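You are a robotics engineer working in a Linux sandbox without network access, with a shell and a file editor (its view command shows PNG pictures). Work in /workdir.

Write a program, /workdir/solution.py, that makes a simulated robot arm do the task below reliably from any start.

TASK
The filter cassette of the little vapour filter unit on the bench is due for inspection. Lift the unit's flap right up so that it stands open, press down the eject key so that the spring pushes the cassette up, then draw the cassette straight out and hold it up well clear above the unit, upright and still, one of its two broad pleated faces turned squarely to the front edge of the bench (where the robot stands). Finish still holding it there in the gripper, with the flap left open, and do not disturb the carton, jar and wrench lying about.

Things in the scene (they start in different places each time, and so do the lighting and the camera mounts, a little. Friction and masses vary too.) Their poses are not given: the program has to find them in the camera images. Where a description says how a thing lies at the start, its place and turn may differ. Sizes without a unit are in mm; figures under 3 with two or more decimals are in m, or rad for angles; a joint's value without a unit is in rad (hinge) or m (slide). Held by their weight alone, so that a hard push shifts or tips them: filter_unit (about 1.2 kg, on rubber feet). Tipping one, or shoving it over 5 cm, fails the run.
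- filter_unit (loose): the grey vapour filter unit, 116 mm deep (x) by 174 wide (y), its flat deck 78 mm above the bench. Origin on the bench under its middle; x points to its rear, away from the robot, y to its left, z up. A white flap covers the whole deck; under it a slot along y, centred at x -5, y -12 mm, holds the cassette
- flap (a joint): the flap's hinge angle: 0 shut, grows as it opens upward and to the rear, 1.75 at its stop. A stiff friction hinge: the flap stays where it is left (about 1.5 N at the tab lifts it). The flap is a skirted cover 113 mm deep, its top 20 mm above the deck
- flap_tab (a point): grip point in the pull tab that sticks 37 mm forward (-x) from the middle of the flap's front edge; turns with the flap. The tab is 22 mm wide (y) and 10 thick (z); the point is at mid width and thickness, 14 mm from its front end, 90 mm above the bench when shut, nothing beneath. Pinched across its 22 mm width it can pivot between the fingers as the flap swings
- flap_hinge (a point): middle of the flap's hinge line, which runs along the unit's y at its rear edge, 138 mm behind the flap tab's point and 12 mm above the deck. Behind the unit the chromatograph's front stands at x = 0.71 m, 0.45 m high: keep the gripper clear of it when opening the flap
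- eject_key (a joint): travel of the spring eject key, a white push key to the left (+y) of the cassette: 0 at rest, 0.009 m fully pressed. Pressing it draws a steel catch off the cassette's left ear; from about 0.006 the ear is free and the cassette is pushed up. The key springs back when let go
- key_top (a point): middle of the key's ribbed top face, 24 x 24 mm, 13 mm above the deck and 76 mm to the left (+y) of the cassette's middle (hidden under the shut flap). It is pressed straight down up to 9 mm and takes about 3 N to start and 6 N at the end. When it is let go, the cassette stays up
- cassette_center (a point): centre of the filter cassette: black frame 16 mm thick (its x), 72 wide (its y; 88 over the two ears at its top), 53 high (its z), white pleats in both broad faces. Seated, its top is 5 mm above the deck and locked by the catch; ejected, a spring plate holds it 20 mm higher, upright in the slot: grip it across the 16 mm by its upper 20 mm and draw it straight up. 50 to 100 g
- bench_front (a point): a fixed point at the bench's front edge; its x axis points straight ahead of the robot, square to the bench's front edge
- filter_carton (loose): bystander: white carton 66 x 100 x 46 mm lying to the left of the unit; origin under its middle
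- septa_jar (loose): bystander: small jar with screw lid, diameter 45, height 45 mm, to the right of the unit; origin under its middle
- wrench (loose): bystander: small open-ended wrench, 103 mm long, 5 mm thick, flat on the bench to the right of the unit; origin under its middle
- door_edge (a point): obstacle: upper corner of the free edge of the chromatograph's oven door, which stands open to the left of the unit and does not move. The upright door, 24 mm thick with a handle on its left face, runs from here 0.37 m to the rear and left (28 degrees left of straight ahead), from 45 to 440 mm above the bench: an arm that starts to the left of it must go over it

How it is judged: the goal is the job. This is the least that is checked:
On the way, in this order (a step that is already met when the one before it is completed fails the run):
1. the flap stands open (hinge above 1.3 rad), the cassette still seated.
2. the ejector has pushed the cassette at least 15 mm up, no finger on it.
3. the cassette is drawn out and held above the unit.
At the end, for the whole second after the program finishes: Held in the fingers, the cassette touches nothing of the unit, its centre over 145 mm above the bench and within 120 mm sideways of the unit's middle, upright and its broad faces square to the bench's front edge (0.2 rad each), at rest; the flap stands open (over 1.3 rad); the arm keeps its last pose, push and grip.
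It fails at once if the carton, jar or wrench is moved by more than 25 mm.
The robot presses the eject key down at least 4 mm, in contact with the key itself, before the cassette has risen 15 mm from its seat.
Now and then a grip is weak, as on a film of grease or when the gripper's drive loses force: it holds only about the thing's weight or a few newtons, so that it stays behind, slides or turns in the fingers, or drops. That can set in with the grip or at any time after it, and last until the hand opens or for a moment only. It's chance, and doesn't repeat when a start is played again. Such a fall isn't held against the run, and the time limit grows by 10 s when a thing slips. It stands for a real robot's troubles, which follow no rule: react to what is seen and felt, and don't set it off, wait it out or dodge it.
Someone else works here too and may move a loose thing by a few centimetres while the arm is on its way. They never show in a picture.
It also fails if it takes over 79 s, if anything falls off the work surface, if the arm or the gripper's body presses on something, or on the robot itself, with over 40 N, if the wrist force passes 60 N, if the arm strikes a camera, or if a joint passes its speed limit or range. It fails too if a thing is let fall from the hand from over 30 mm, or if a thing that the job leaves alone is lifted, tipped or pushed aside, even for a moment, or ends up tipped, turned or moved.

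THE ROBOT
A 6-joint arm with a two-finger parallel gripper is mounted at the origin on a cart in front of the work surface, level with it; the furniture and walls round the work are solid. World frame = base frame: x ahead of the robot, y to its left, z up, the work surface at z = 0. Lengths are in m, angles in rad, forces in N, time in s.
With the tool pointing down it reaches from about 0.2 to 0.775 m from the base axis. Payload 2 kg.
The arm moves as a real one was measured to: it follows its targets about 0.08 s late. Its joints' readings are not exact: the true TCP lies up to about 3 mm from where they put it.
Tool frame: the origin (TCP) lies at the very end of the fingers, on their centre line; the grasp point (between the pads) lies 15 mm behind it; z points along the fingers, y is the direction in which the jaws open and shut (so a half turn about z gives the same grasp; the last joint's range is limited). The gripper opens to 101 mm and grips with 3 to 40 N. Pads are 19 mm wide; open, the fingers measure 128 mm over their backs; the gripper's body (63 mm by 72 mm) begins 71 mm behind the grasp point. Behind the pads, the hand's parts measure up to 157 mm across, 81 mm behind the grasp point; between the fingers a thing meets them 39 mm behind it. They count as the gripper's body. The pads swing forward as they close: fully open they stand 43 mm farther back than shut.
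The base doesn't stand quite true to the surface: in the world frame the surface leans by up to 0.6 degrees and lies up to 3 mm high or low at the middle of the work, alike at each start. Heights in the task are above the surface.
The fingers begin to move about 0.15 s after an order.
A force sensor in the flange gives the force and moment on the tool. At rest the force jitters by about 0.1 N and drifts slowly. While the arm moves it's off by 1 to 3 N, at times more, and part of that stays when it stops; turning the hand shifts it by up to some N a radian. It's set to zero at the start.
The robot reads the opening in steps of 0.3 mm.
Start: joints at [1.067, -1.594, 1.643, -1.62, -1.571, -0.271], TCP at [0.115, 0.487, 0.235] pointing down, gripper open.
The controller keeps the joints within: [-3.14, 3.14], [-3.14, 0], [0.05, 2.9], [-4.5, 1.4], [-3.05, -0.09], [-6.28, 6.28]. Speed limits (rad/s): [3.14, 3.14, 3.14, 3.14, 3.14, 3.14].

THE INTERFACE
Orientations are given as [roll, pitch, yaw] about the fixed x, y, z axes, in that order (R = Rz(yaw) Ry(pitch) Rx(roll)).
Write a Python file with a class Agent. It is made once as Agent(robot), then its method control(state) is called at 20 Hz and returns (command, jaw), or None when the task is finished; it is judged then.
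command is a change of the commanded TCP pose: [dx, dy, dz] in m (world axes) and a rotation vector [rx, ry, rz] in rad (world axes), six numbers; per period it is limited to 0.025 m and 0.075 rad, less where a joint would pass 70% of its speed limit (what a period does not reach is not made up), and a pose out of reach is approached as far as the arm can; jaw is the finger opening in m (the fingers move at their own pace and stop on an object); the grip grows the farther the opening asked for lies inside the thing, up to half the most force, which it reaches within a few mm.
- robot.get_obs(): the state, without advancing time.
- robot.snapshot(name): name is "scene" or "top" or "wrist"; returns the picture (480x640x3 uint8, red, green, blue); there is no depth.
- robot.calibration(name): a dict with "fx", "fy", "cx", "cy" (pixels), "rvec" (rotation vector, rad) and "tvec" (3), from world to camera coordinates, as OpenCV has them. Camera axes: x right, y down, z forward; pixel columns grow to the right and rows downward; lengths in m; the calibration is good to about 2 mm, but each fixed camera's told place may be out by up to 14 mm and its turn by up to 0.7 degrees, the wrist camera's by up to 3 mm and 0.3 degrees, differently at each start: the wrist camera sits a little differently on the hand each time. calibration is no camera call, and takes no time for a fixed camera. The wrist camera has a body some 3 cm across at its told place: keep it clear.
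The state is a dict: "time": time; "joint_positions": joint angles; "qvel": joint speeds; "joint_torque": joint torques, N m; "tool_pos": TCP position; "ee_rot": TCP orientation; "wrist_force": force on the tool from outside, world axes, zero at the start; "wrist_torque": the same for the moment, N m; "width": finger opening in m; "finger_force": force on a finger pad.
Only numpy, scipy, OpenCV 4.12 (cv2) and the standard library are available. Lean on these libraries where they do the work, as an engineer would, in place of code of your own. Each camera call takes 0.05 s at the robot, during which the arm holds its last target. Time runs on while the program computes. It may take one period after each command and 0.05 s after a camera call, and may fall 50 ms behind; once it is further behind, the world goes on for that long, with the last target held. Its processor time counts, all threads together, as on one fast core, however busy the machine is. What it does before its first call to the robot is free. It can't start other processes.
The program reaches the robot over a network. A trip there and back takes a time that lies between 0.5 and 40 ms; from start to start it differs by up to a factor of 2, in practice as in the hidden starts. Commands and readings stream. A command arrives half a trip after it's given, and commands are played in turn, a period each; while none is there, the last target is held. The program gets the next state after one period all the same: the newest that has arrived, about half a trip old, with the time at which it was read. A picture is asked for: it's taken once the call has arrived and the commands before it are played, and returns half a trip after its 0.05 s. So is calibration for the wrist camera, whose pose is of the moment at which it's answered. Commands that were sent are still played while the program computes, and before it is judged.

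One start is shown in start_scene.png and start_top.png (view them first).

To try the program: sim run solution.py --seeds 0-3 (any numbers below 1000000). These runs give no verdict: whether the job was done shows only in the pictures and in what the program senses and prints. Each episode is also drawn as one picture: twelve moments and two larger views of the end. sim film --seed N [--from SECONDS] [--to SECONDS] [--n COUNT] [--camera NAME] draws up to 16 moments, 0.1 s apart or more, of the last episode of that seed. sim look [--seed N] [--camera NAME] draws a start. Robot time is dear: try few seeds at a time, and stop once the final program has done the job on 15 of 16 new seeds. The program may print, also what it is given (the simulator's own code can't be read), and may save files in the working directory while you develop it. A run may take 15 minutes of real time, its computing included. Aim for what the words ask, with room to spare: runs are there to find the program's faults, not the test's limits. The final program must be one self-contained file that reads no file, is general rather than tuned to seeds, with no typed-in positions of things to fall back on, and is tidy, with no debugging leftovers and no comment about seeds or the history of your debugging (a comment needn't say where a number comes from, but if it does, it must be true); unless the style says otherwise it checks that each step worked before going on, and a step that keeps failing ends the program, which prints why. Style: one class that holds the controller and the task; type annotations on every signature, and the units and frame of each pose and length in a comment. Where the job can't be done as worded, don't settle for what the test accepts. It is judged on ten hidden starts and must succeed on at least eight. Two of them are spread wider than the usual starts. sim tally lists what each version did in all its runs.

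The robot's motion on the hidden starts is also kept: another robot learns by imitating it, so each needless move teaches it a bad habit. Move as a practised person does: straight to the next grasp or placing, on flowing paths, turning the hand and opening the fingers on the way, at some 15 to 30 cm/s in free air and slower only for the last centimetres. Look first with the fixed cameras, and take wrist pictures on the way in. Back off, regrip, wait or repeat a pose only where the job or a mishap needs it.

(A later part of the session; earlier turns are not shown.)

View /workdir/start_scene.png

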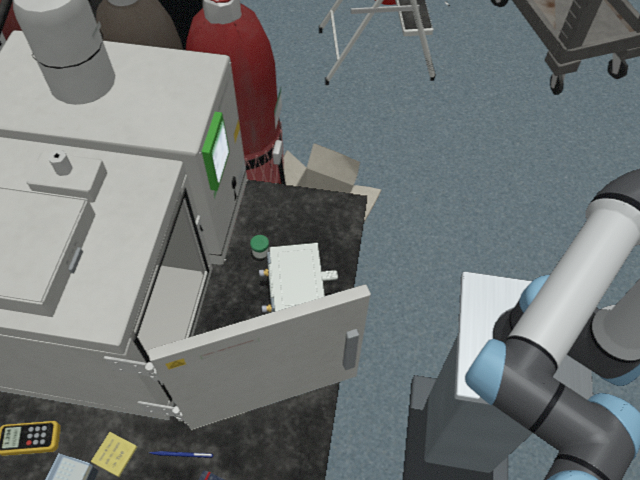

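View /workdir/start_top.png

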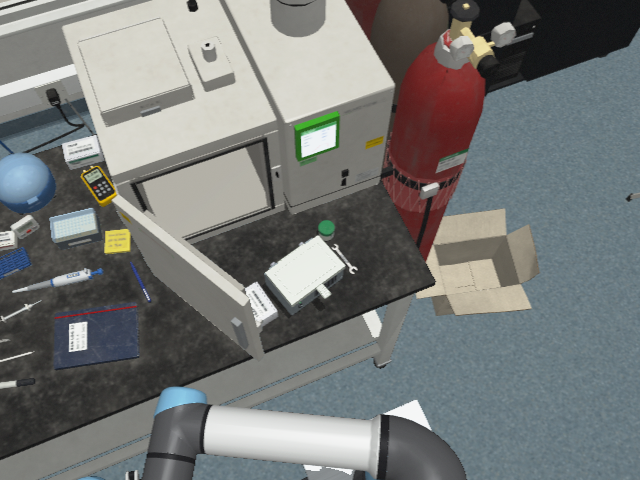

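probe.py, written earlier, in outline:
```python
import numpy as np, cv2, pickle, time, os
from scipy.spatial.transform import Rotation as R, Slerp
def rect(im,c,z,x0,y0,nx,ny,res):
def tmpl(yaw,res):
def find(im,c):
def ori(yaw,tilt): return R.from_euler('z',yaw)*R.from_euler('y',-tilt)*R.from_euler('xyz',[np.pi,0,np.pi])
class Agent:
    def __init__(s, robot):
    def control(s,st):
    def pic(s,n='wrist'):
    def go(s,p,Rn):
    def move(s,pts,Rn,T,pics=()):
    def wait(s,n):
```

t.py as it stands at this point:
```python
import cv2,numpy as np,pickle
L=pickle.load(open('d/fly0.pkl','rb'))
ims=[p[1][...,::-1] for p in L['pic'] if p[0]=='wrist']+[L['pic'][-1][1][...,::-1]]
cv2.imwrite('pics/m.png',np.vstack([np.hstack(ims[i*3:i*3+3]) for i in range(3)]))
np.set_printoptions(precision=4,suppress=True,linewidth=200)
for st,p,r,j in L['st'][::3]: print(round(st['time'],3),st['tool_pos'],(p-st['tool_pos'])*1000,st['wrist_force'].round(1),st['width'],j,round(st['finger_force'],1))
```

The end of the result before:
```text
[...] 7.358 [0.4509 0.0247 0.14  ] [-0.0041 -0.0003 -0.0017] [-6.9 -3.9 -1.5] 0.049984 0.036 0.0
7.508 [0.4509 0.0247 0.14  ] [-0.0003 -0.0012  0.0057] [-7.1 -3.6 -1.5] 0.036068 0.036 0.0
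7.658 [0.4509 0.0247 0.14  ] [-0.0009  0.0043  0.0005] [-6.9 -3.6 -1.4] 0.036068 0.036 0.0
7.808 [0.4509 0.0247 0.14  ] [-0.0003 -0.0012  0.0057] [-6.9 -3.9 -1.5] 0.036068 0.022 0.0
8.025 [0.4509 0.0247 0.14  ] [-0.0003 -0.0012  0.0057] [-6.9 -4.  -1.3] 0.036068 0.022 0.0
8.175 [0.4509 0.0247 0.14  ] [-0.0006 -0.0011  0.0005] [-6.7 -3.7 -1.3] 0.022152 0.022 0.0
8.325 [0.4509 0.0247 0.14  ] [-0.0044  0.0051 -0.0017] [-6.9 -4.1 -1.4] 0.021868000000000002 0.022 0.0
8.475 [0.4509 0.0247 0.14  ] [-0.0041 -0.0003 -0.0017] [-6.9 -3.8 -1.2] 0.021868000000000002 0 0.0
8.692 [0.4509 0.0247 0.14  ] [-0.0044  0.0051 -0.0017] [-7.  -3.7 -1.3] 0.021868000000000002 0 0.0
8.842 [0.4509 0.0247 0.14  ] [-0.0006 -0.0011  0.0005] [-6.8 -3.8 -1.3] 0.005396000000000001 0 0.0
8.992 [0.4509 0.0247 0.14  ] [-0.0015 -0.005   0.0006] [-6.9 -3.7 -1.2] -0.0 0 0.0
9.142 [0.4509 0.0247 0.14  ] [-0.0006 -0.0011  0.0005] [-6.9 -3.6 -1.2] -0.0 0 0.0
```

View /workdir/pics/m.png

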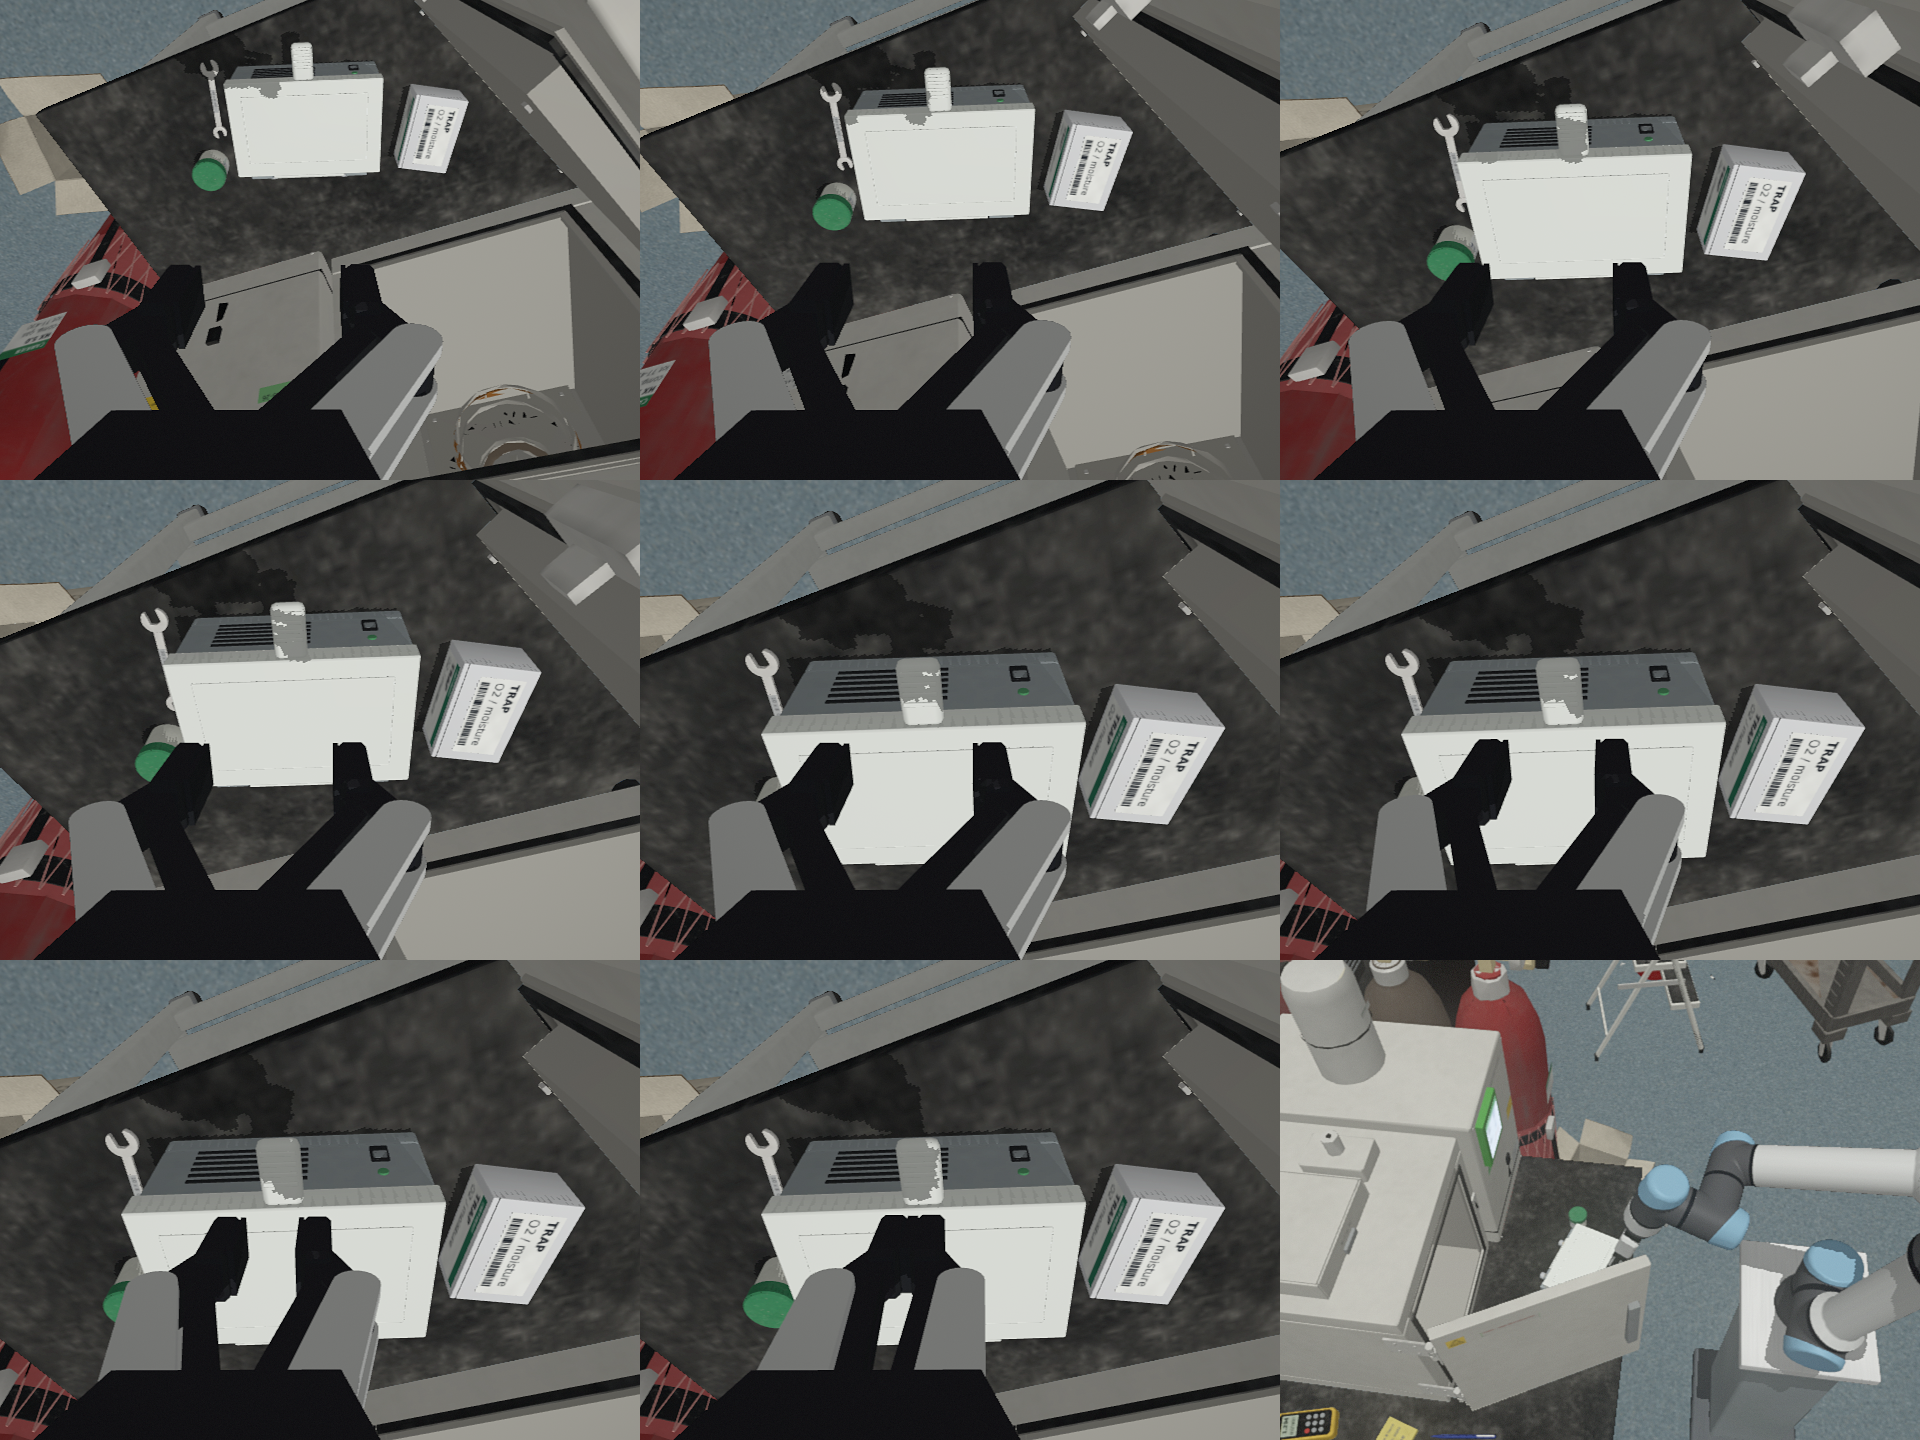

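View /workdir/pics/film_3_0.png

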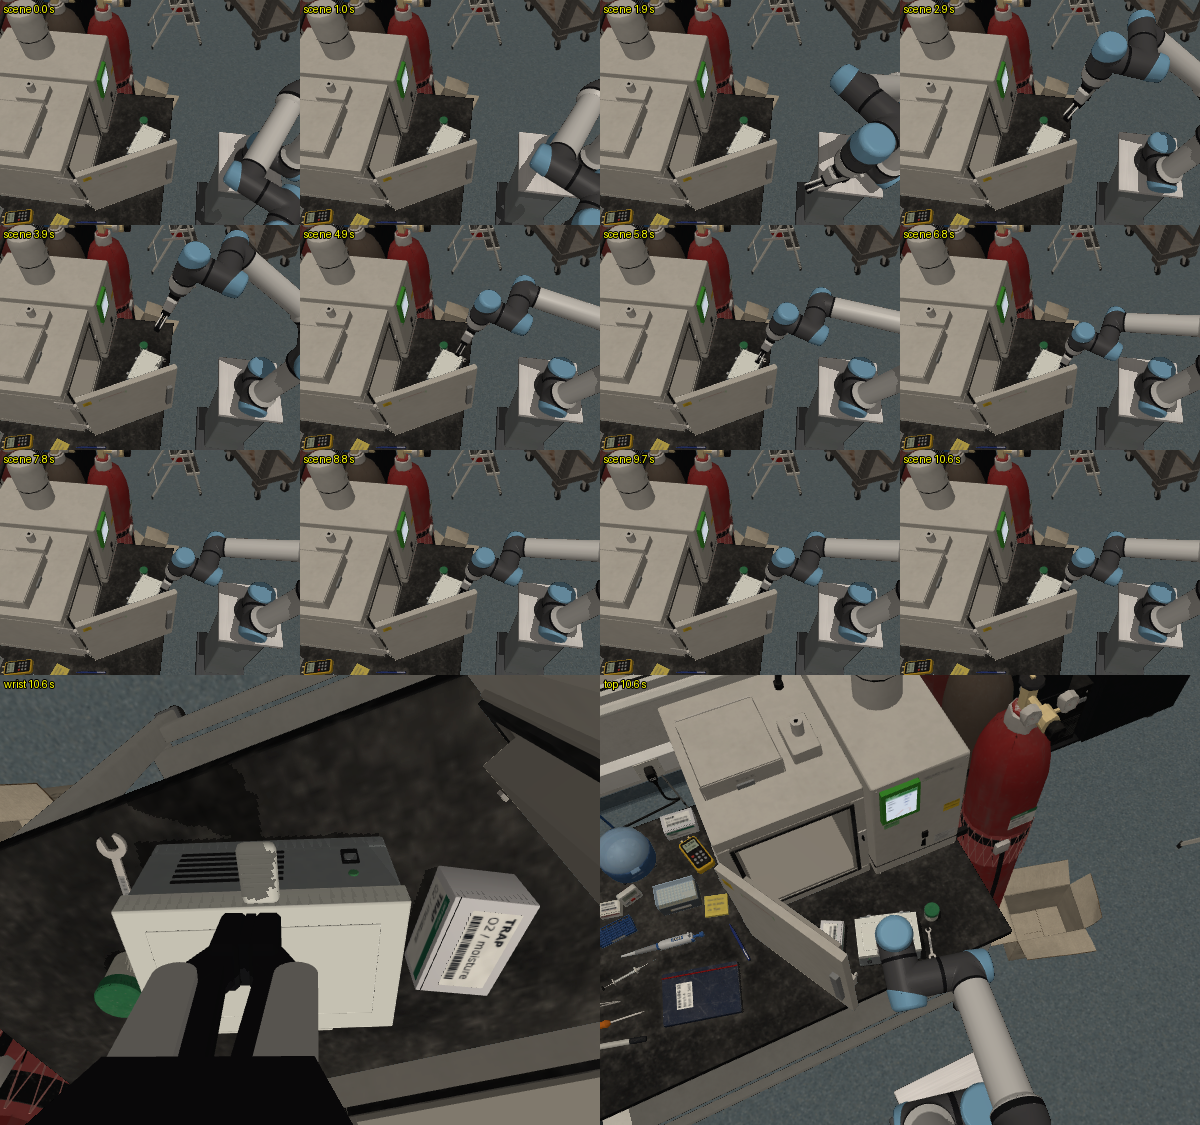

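```bash
cd /workdir; cat > u.py <<'E'
import cv2,numpy as np,pickle
from scipy.spatial.transform import Rotation as R
np.set_printoptions(precision=4,suppress=True,linewidth=200)
def proj(c,P):
    P=np.array(P,float).reshape(-1,3);Q=P@R.from_rotvec(c['rvec']).as_matrix().T+c['tvec']
    return np.c_[c['fx']*Q[:,0]/Q[:,2]+c['cx'],c['fy']*Q[:,1]/Q[:,2]+c['cy']]
def ray(c,uv):
    Rc=R.from_rotvec(c['rvec']).as_matrix();return -Rc.T@c['tvec'],Rc.T@[(uv[0]-c['cx'])/c['fx'],(uv[1]-c['cy'])/c['fy'],1]
def onz(c,uv,z):
    C,d=ray(c,uv);return C+d*(z-C[2])/d[2]
def tri(obs):
    A=np.zeros((3,3));b=np.zeros(3)
    for c,uv in obs:
        C,d=ray(c,uv);d/=np.linalg.norm(d);M=np.eye(3)-np.outer(d,d);A+=M;b+=M@C
    return np.linalg.solve(A,b)
def zoom(im,x0,y0,x1,y1,f,step=10):
    o=cv2.resize(im[y0:y1,x0:x1,::-1],None,fx=f,fy=f,interpolation=cv2.INTER_NEAREST)
    for x in range(-(-x0//step)*step,x1,step):
        X=int((x-x0+.5)*f);cv2.line(o,(X,0),(X,8),(0,255,255))
        if x%(2*step)==0:cv2.putText(o,str(x),(X-10,20),0,.4,(0,255,255))
    for y in range(-(-y0//step)*step,y1,step):
        Y=int((y-y0+.5)*f);cv2.line(o,(0,Y),(8,Y),(0,255,255))
        if y%(2*step)==0:cv2.putText(o,str(y),(10,Y+4),0,.4,(0,255,255))
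    return o
E
cat > t.py <<'E'
from u import *
L=pickle.load(open('d/fly0.pkl','rb'))
W=[p for p in L['pic'] if p[0]=='wrist']
cv2.imwrite('pics/m.png',np.vstack([zoom(W[2][1],100,90,480,300,4),zoom(W[5][1],100,160,480,400,4)]))
for p in W:
    c=p[2];C=ray(c,(0,0))[0]
    print([ (round(o['time'],4),round(o['tool_pos'][2],4)) for o in p[3:]],C[2]-(ray(W[2][2],(0,0))[0][2]-W[2][6]['tool_pos'][2]))
E
python3 t.py
```

View /workdir/pics/m.png

```text
[(4.2167, np.float64(0.4424)), (4.2167, np.float64(0.4424)), (4.275, np.float64(0.4302)), (4.2833, np.float64(0.4289))] 0.4290240124279514
[(4.6833, np.float64(0.3462)), (4.6833, np.float64(0.3462)), (4.7417, np.float64(0.3329)), (4.75, np.float64(0.3315))] 0.3316395160299913
[(5.6, np.float64(0.25)), (5.6, np.float64(0.25)), (5.6667, np.float64(0.25)), (5.6667, np.float64(0.25))] 0.24999930918942204
[(6.1167, np.float64(0.2164)), (6.1167, np.float64(0.2164)), (6.175, np.float64(0.2077)), (6.1833, np.float64(0.2068))] 0.20778384065133854
[(7.0333, np.float64(0.14)), (7.0333, np.float64(0.14)), (7.0917, np.float64(0.14)), (7.1, np.float64(0.14))] 0.13999805024515177
[(7.8083, np.float64(0.14)), (7.8083, np.float64(0.14)), (7.875, np.float64(0.14)), (7.875, np.float64(0.14))] 0.13999988907163963
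[(8.475, np.float64(0.14)), (8.475, np.float64(0.14)), (8.5333, np.float64(0.14)), (8.5417, np.float64(0.14))] 0.13999984050137282
[(9.1417, np.float64(0.14)), (9.1417, np.float64(0.14)), (9.2, np.float64(0.14)), (9.2083, np.float64(0.14))] 0.13999975451364888
```

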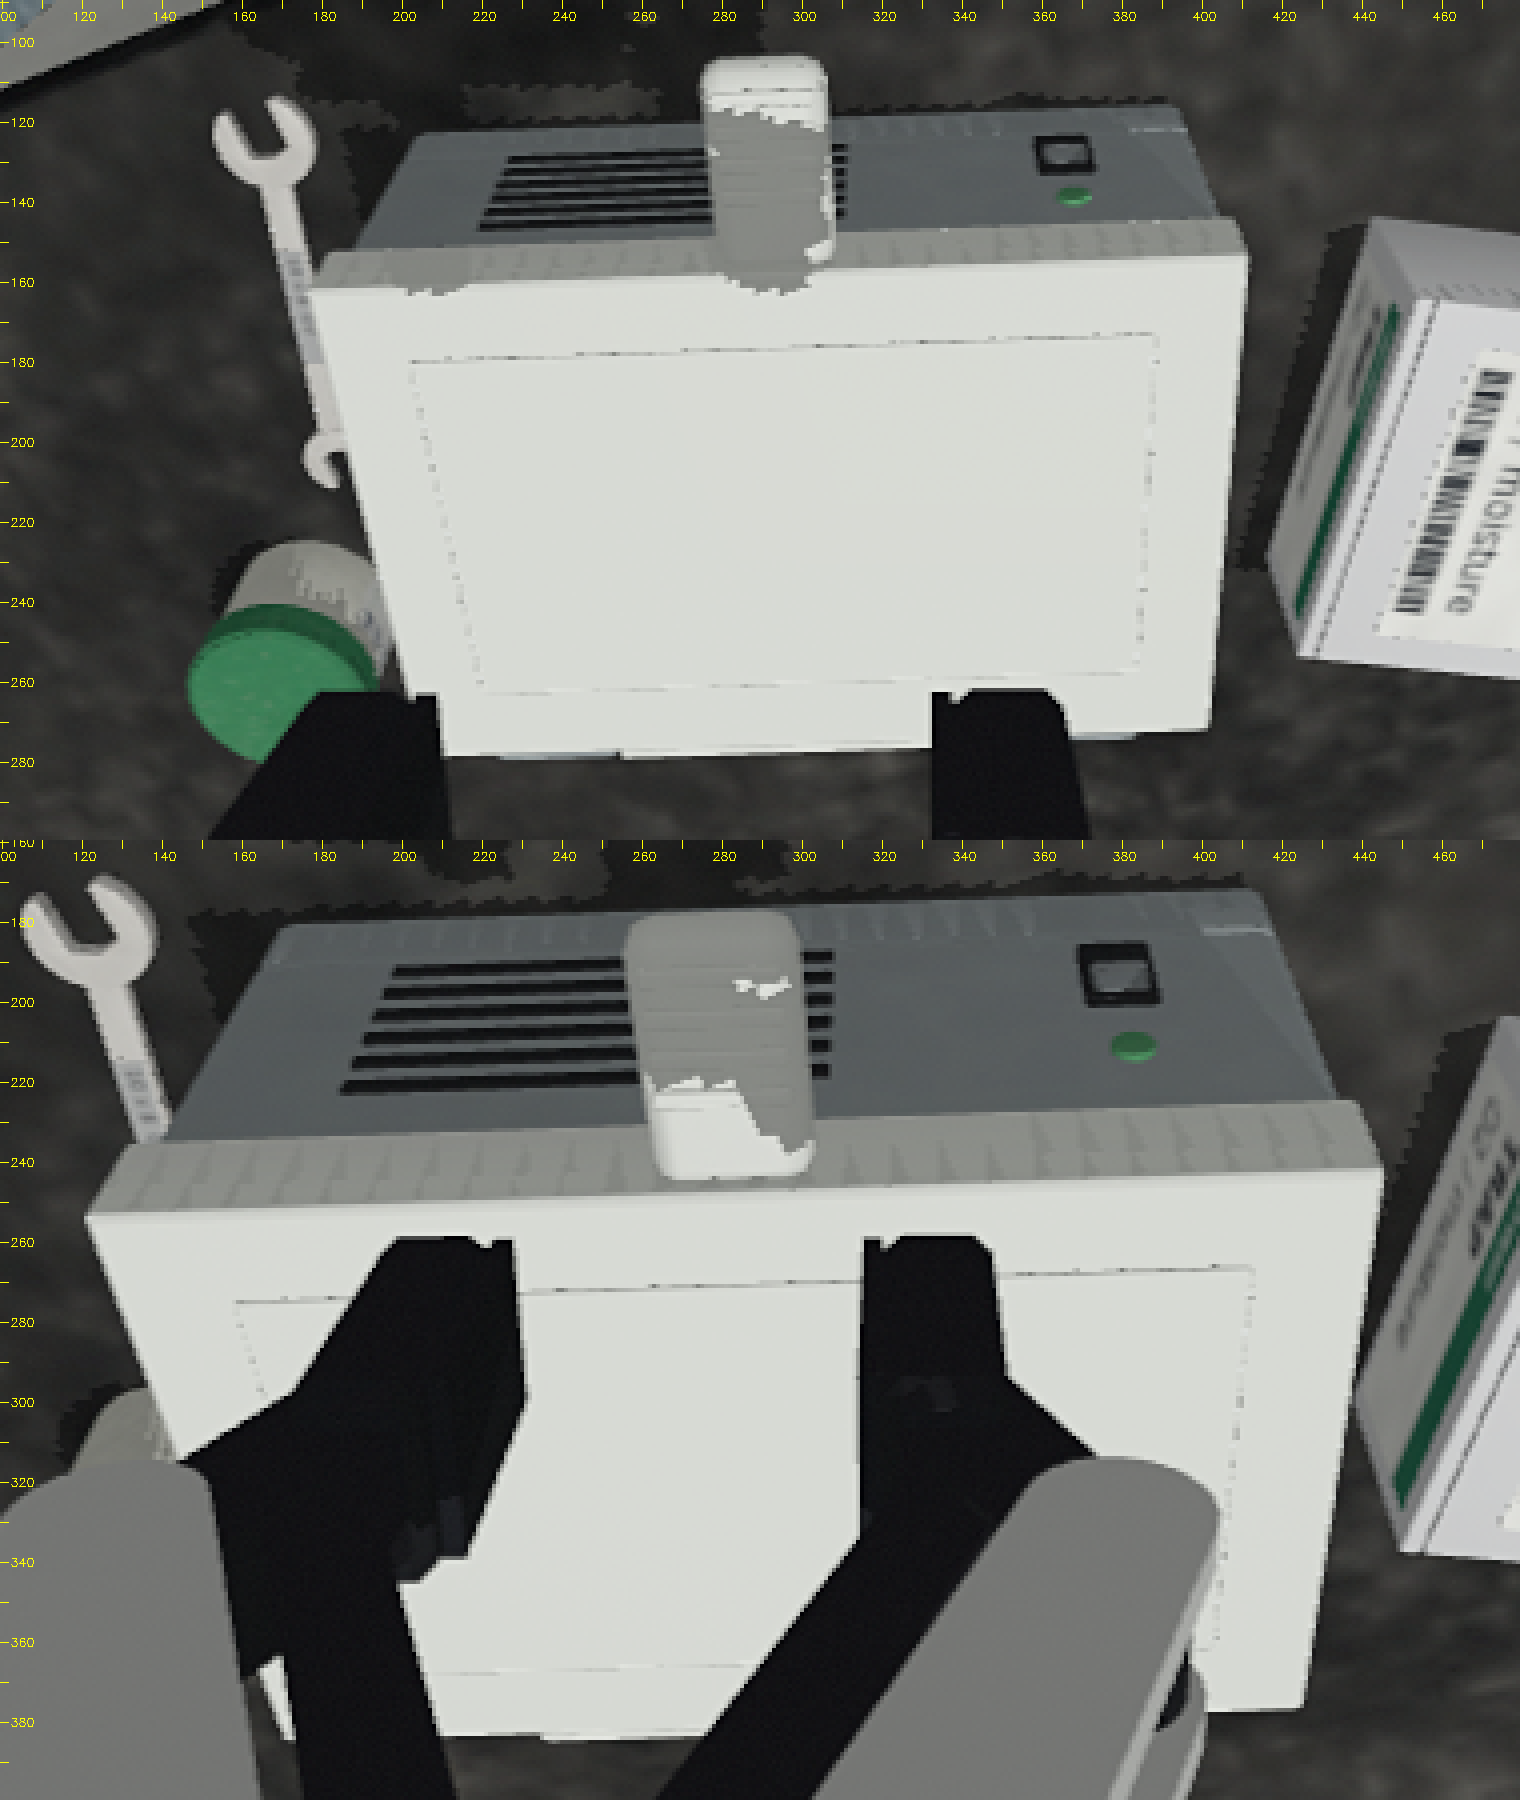

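```bash
cd /workdir; cat > t.py <<'E'
from u import *
L=pickle.load(open('d/fly0.pkl','rb'))
W=[p for p in L['pic'] if p[0]=='wrist']
a,b=W[2][2],W[5][2]
pts={'FR':((176.5,162),(120.5,253.5)),'FL':((411.3,153),(445,241.3)),'RL':((401.7,271.3),(425.2,376.5)),'skR':((181,152.6),(131,235.7)),'skL':((407.5,143.5),(439,224.6)),'baseL':((393,115.5),(413,171.5)),'baseR':((203,123),(170,180.8)),'tabend':((290,103.7),(278,177.7))}
for k,(u,v) in pts.items(): print(k,tri([(a,u),(b,v)]),onz(a,u,.098),onz(b,v,.098))
for c,i in((a,0),(b,1)):
  FR,FL,RL=[onz(c,pts[k][i],.098) for k in('FR','FL','RL')]
  print(np.linalg.norm(FR-FL),np.linalg.norm(FL-RL),np.degrees(np.arctan2(*(FL-FR)[1::-1]))-90,np.degrees(np.arctan2(*(RL-FL)[1::-1])))
o=W[5][6];Rt=R.from_euler('xyz',o['ee_rot']).as_matrix()
for w,sb in((.05,.0077),(.036,.0041),(.022,.0018),(0,0)):
  print(w,proj(b,[o['tool_pos']+Rt@[.0095,s*w/2,-sb] for s in(-1,1)]).ravel())
cv2.imwrite('pics/m.png',np.vstack([np.hstack([zoom(W[i][1],170,240,380,330,4) for i in r]) for r in ((4,5),(6,7))]))
E
python3 t.py
```

View /workdir/pics/m.png

```text
FR [ 0.442  -0.0644  0.1007] [ 0.4429 -0.0658  0.098 ] [ 0.4434 -0.0666  0.098 ]
FL [0.4954 0.0998 0.0981] [0.4955 0.0995 0.098 ] [0.4955 0.1001 0.098 ]
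RL [0.6006 0.0654 0.1007] [0.6029 0.065  0.098 ] [0.6043 0.0653 0.098 ]
skR [ 0.4426 -0.0662  0.0824] [ 0.4375 -0.0587  0.098 ] [ 0.4353 -0.0544  0.098 ]
skL [0.4936 0.0996 0.0848] [0.4873 0.0986 0.098 ] [0.4838 0.0993 0.098 ]
baseL [0.4998 0.0963 0.0074] [0.4636 0.0942 0.098 ] [0.4494 0.0938 0.098 ]
baseR [ 0.4482 -0.0695  0.005 ] [ 0.4232 -0.0325  0.098 ] [ 0.4141 -0.0176  0.098 ]
tabend [0.4346 0.0287 0.0882] [0.4314 0.0302 0.098 ] [0.4304 0.032  0.098 ]
0.17341909627576554 0.1127811105803591 -17.65447339093184 -17.80222227084046
0.17466217964965242 0.11421459706352778 -17.34893399043483 -17.721452579864476
0.05 [208.8868 255.5389 331.1856 255.4863]
0.036 [227.8061 252.0655 314.2652 252.0278]
0.022 [245.5397 249.9088 297.771  249.8858]
0 [272.131  248.2493 272.131  248.2493]
```

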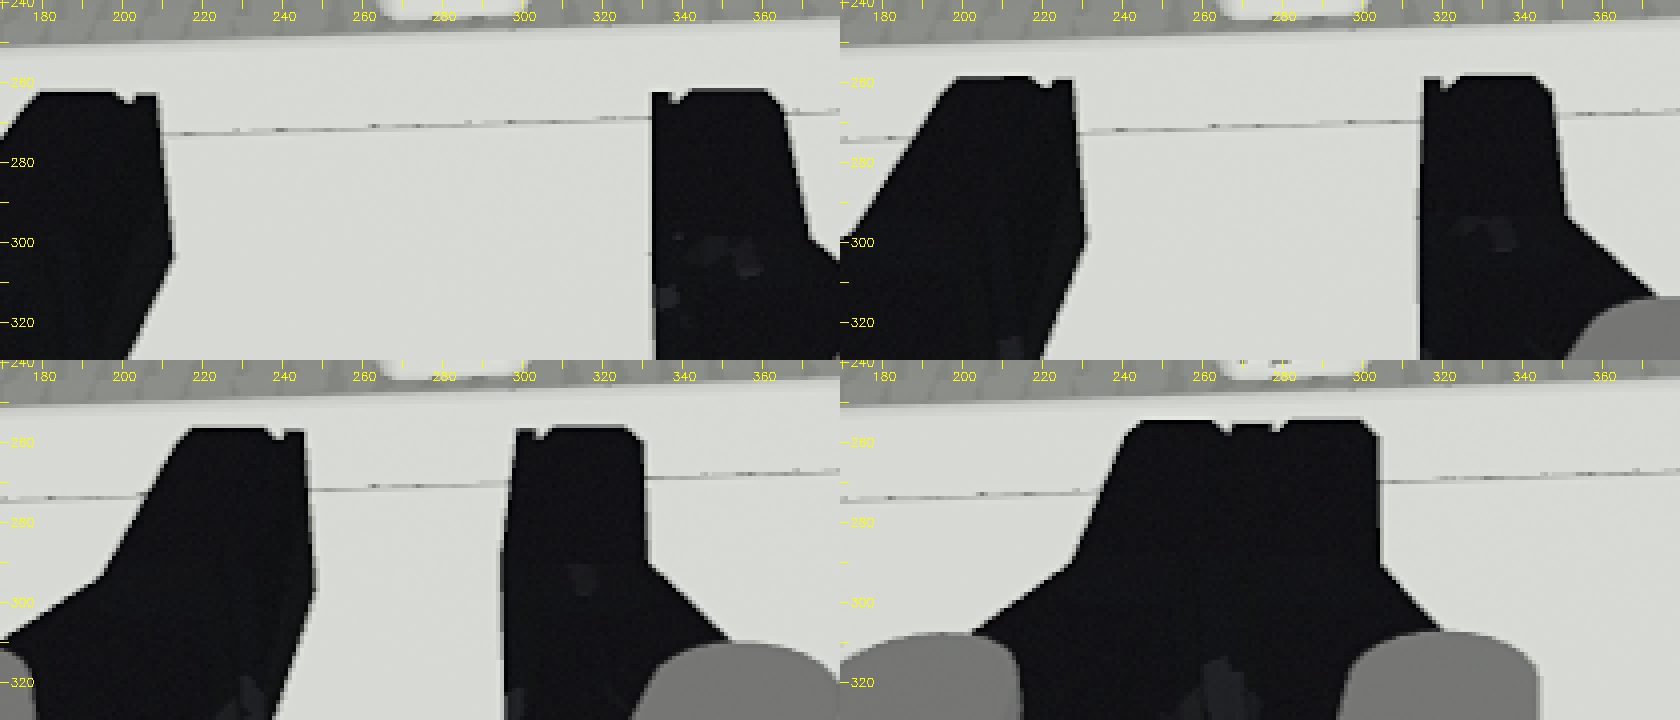

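```bash
cd /workdir; mkdir -p w; for s in $(seq 0 39); do f=$(sim look --seed $s --camera wrist | awk '{print $2}'); mv $f w/w$s.png; done; cat > t.py <<'E'
from u import *
ims=[cv2.imread(f'w/w{i}.png')[...,::-1] for i in range(8)]+[pickle.load(open(f'd/start{k}.pkl','rb'))['wrist'][0] for k in (0,1)]
t=[np.hstack([zoom(i,50,285,140,365,4),zoom(i,390,285,480,365,4)]) for i in ims]
cv2.imwrite('pics/m.png',np.vstack([np.hstack(t[i*2:i*2+2]) for i in range(5)]))
E
python3 t.py
```

View /workdir/pics/m.png

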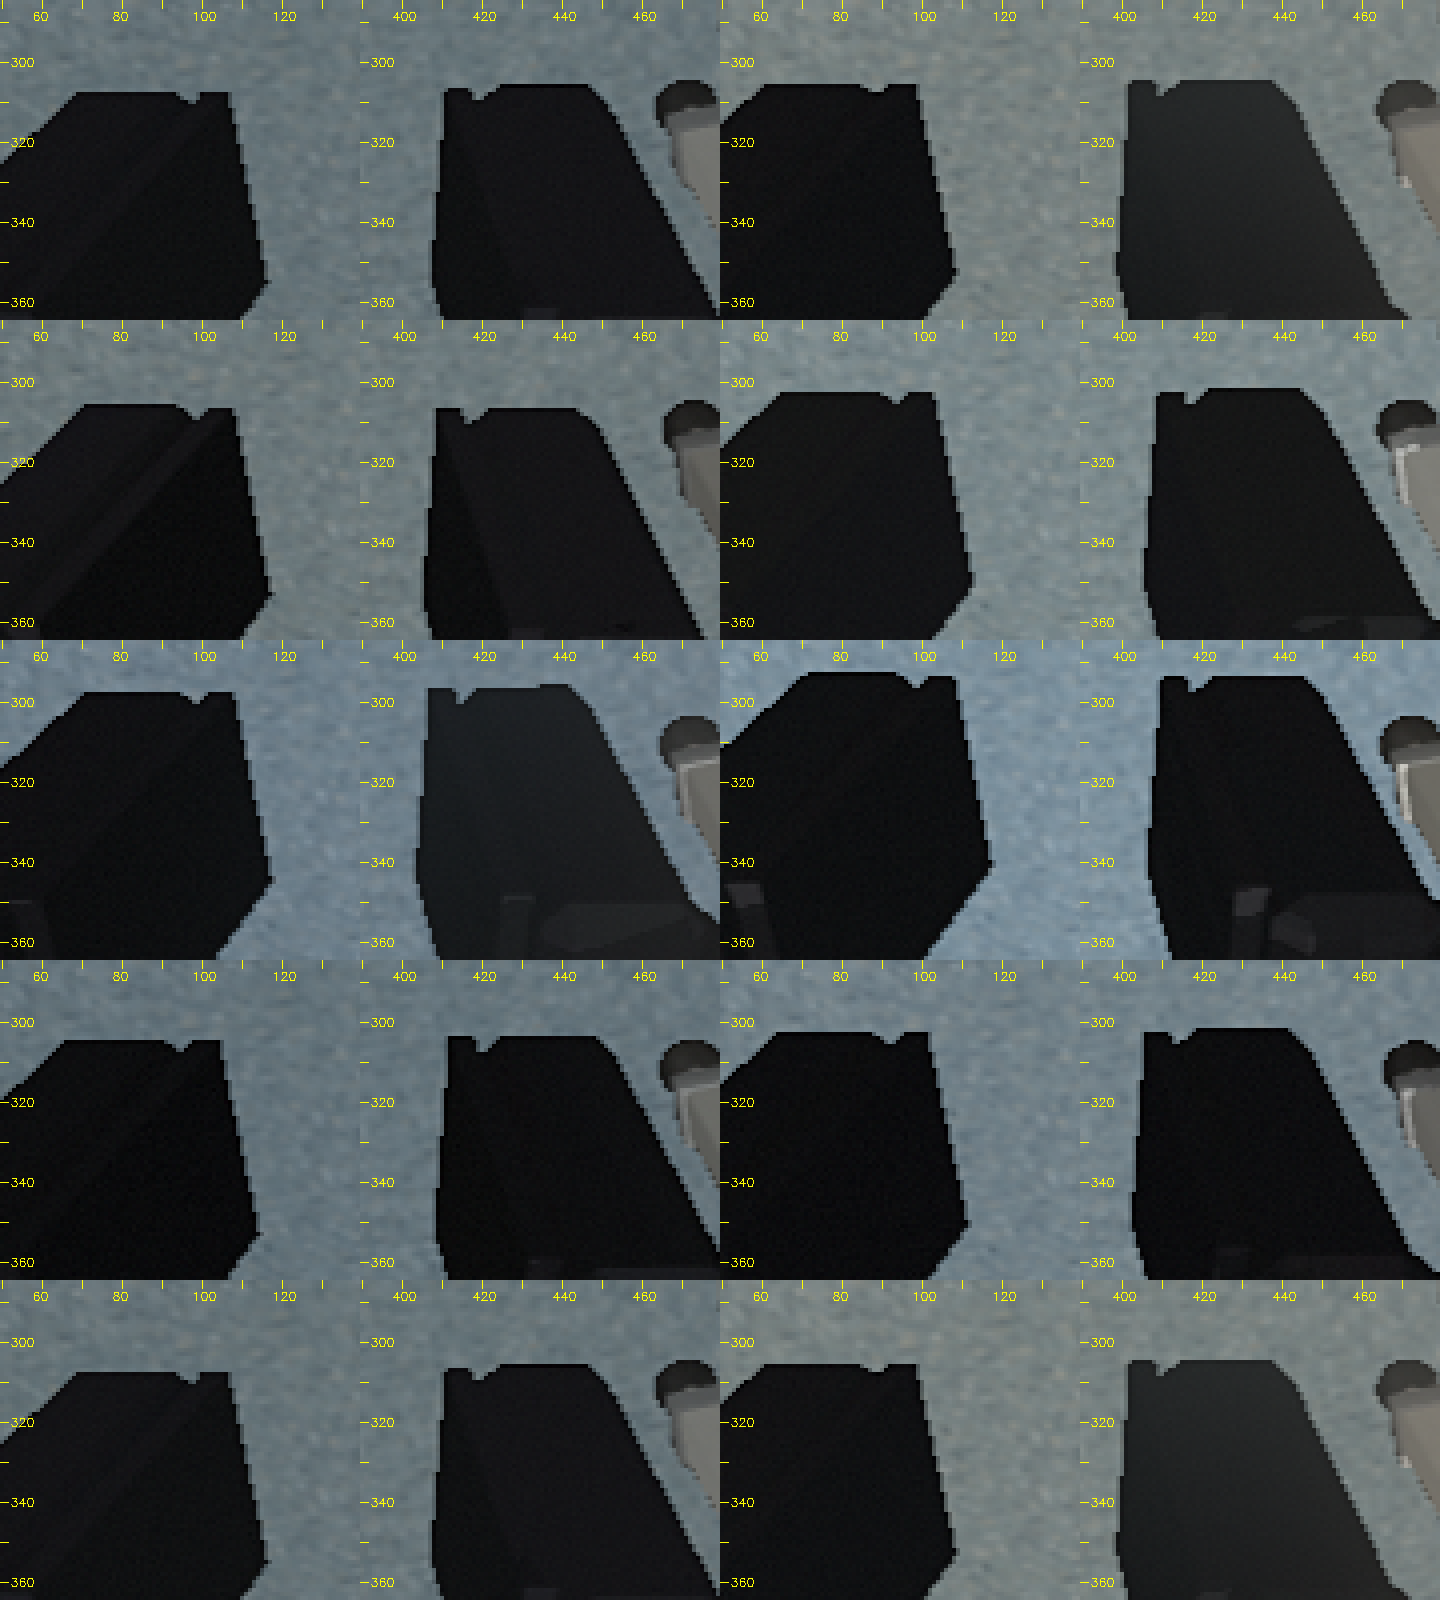

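```bash
cd /workdir; cat > t.py <<'E'
from u import *
d=pickle.load(open('d/start0.pkl','rb'));c=d['wrist'][1];o=d['obs'];Rt=R.from_euler('xyz',o['ee_rot']).as_matrix()
pred=proj(c,[o['tool_pos']+Rt@[.0095,s*.0504,-.043] for s in(-1,1)]);print(pred)
out=[]
for i in range(40):
    g=cv2.imread(f'w/w{i}.png',0);r=[]
    for s,(u,v) in zip((-1,1),pred):
        u0,v0=int(u)-20,int(v)-20;w=g[v0:v0+41,u0:u0+41]
        _,m=cv2.threshold(w,0,1,cv2.THRESH_BINARY_INV|cv2.THRESH_OTSU)
        m=cv2.morphologyEx(m,cv2.MORPH_OPEN,np.ones((3,3)))
        vv,uu=np.nonzero(m);k=np.argmin(s*uu+vv);r+=[u0+uu[k]-s*.5,v0+vv[k]-.5]
    out.append(r)
out=np.array(out);print(out[:8]);print(out.mean(0),out.std(0),out.min(0),out.max(0));gap=out[:,2]-out[:,0];print(gap.mean(),gap.std(),gap.min(),gap.max())
m=out.mean(0).reshape(2,2);C,a=ray(c,m[0]);C,b=ray(c,m[1]);t=.1008/np.linalg.norm(a-b)
print(t,Rt.T@(C+a*t-o['tool_pos']),Rt.T@(C+b*t-o['tool_pos']))
E
python3 t.py
```

```text
[[107.3127 297.8242]
 [408.3518 297.7136]]
[[106.5 307.5 411.5 306.5]
 [ 98.5 305.5 402.5 304.5]
 [107.5 306.5 408.5 306.5]
 [102.5 302.5 409.5 302.5]
 [107.5 297.5 406.5 296.5]
 [107.5 293.5 410.5 293.5]
 [104.5 304.5 411.5 303.5]
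 [101.5 302.5 405.5 302.5]]
[104.125 302.35  408.    302.375] [3.8967 4.1385 3.5986 4.057 ] [ 93.5 292.5 400.5 293.5] [111.5 308.5 415.5 308.5]
303.875 2.694322734937298 299.0 309.0
0.14705815998203822 [ 0.0088 -0.0508 -0.0448] [ 0.0087  0.05   -0.0447]
```

```bash
cd /workdir; for s in $(seq 0 79); do f=$(sim look --seed $s --camera top | awk '{print $2}'); mv $f w/t$s.png; done; cat > t.py <<'E'
from u import *
from probe import find,rect
d=pickle.load(open('d/start0.pkl','rb'));ref,c=d['top']
# register every look picture to the calibrated one through the bench top
sift=cv2.SIFT_create(3000);mask=np.zeros((480,640),'u1')
cv2.fillPoly(mask,[proj(c,[[.4,-.33,0],[.8,-.33,0],[1.0,.8,0],[.4,.8,0]]).astype('i4')],255)
k0,d0=sift.detectAndCompute(cv2.equalizeHist(ref[...,1]),mask);out=[];regs=[]
for s in range(80):
    im=cv2.imread(f'w/t{s}.png')[...,::-1].copy();k,dd=sift.detectAndCompute(cv2.equalizeHist(im[...,1]),None)
    m=[a for a,b in cv2.BFMatcher().knnMatch(d0,dd,2) if a.distance<.75*b.distance]
    H,inl=cv2.findHomography(np.float32([k[a.trainIdx].pt for a in m]),np.float32([k0[a.queryIdx].pt for a in m]),cv2.RANSAC,1.5)
    w=cv2.warpPerspective(im,H,(640,480));regs.append(w);out.append(find(w,c))
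out=np.array(out);print(out.min(0),out.max(0),out.mean(0));print(np.sort(out[:,1]),np.sort(out[:,2]),np.sort(out[:,3]))
pickle.dump((regs,c),open('d/regs.pkl','wb'))
cv2.imwrite('pics/m.png',np.vstack([np.hstack([regs[i*10+j][150:370,120:420,::-1][::,::] for j in range(6)]) for i in range(6)]))
E
python3 t.py
```

View /workdir/pics/m.png

```text
[68.9166  0.479  -0.192  -0.3491] [146.7601   0.608    0.024    0.2793] [123.1853   0.554   -0.0992  -0.0227]
[0.479 0.497 0.5   0.5   0.506 0.512 0.515 0.515 0.515 0.518 0.518 0.518 0.518 0.521 0.524 0.527 0.527 0.527 0.527 0.53  0.53  0.53  0.533 0.533 0.533 0.533 0.536 0.536 0.539 0.548 0.551 0.551 0.551
 0.551 0.554 0.554 0.557 0.557 0.557 0.557 0.557 0.56  0.56  0.563 0.563 0.566 0.566 0.566 0.566 0.569 0.569 0.572 0.572 0.572 0.572 0.572 0.572 0.575 0.575 0.578 0.578 0.578 0.581 0.581 0.581 0.581
 0.581 0.581 0.584 0.584 0.587 0.587 0.593 0.593 0.596 0.596 0.599 0.599 0.605 0.608] [-0.192 -0.192 -0.186 -0.183 -0.171 -0.171 -0.165 -0.165 -0.165 -0.159 -0.159 -0.159 -0.156 -0.156 -0.156 -0.153 -0.153 -0.153 -0.153 -0.15  -0.15  -0.147 -0.141 -0.141 -0.141 -0.138 -0.135 -0.135
 -0.132 -0.132 -0.132 -0.129 -0.129 -0.129 -0.123 -0.123 -0.123 -0.12  -0.117 -0.114 -0.114 -0.111 -0.111 -0.102 -0.099 -0.099 -0.096 -0.093 -0.093 -0.093 -0.09  -0.087 -0.084 -0.084 -0.075 -0.063
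 -0.063 -0.063 -0.057 -0.054 -0.051 -0.051 -0.048 -0.042 -0.039 -0.021 -0.021 -0.018 -0.015 -0.012 -0.012 -0.009 -0.009 -0.006 -0.006 -0.003  0.021  0.021  0.024  0.024] [-0.3491 -0.3491 -0.2793 -0.2793 -0.2793 -0.2793 -0.2793 -0.2793 -0.2793 -0.2793 -0.2793 -0.2793 -0.2793 -0.2793 -0.2793 -0.2094 -0.2094 -0.2094 -0.2094 -0.2094 -0.2094 -0.1396 -0.1396 -0.1396
 -0.1396 -0.1396 -0.1396 -0.1396 -0.1396 -0.1396 -0.1396 -0.1396 -0.1396 -0.0698 -0.0698 -0.0698 -0.0698 -0.0698 -0.0698 -0.0698  0.      0.      0.      0.0698  0.0698  0.0698  0.0698  0.0698
  0.0698  0.0698  0.0698  0.0698  0.0698  0.0698  0.0698  0.1396  0.1396  0.1396  0.1396  0.1396  0.1396  0.1396  0.1396  0.1396  0.1396  0.2094  0.2094  0.2094  0.2094  0.2094  0.2094  0.2094
  0.2793  0.2793  0.2793  0.2793  0.2793  0.2793  0.2793  0.2793]
```

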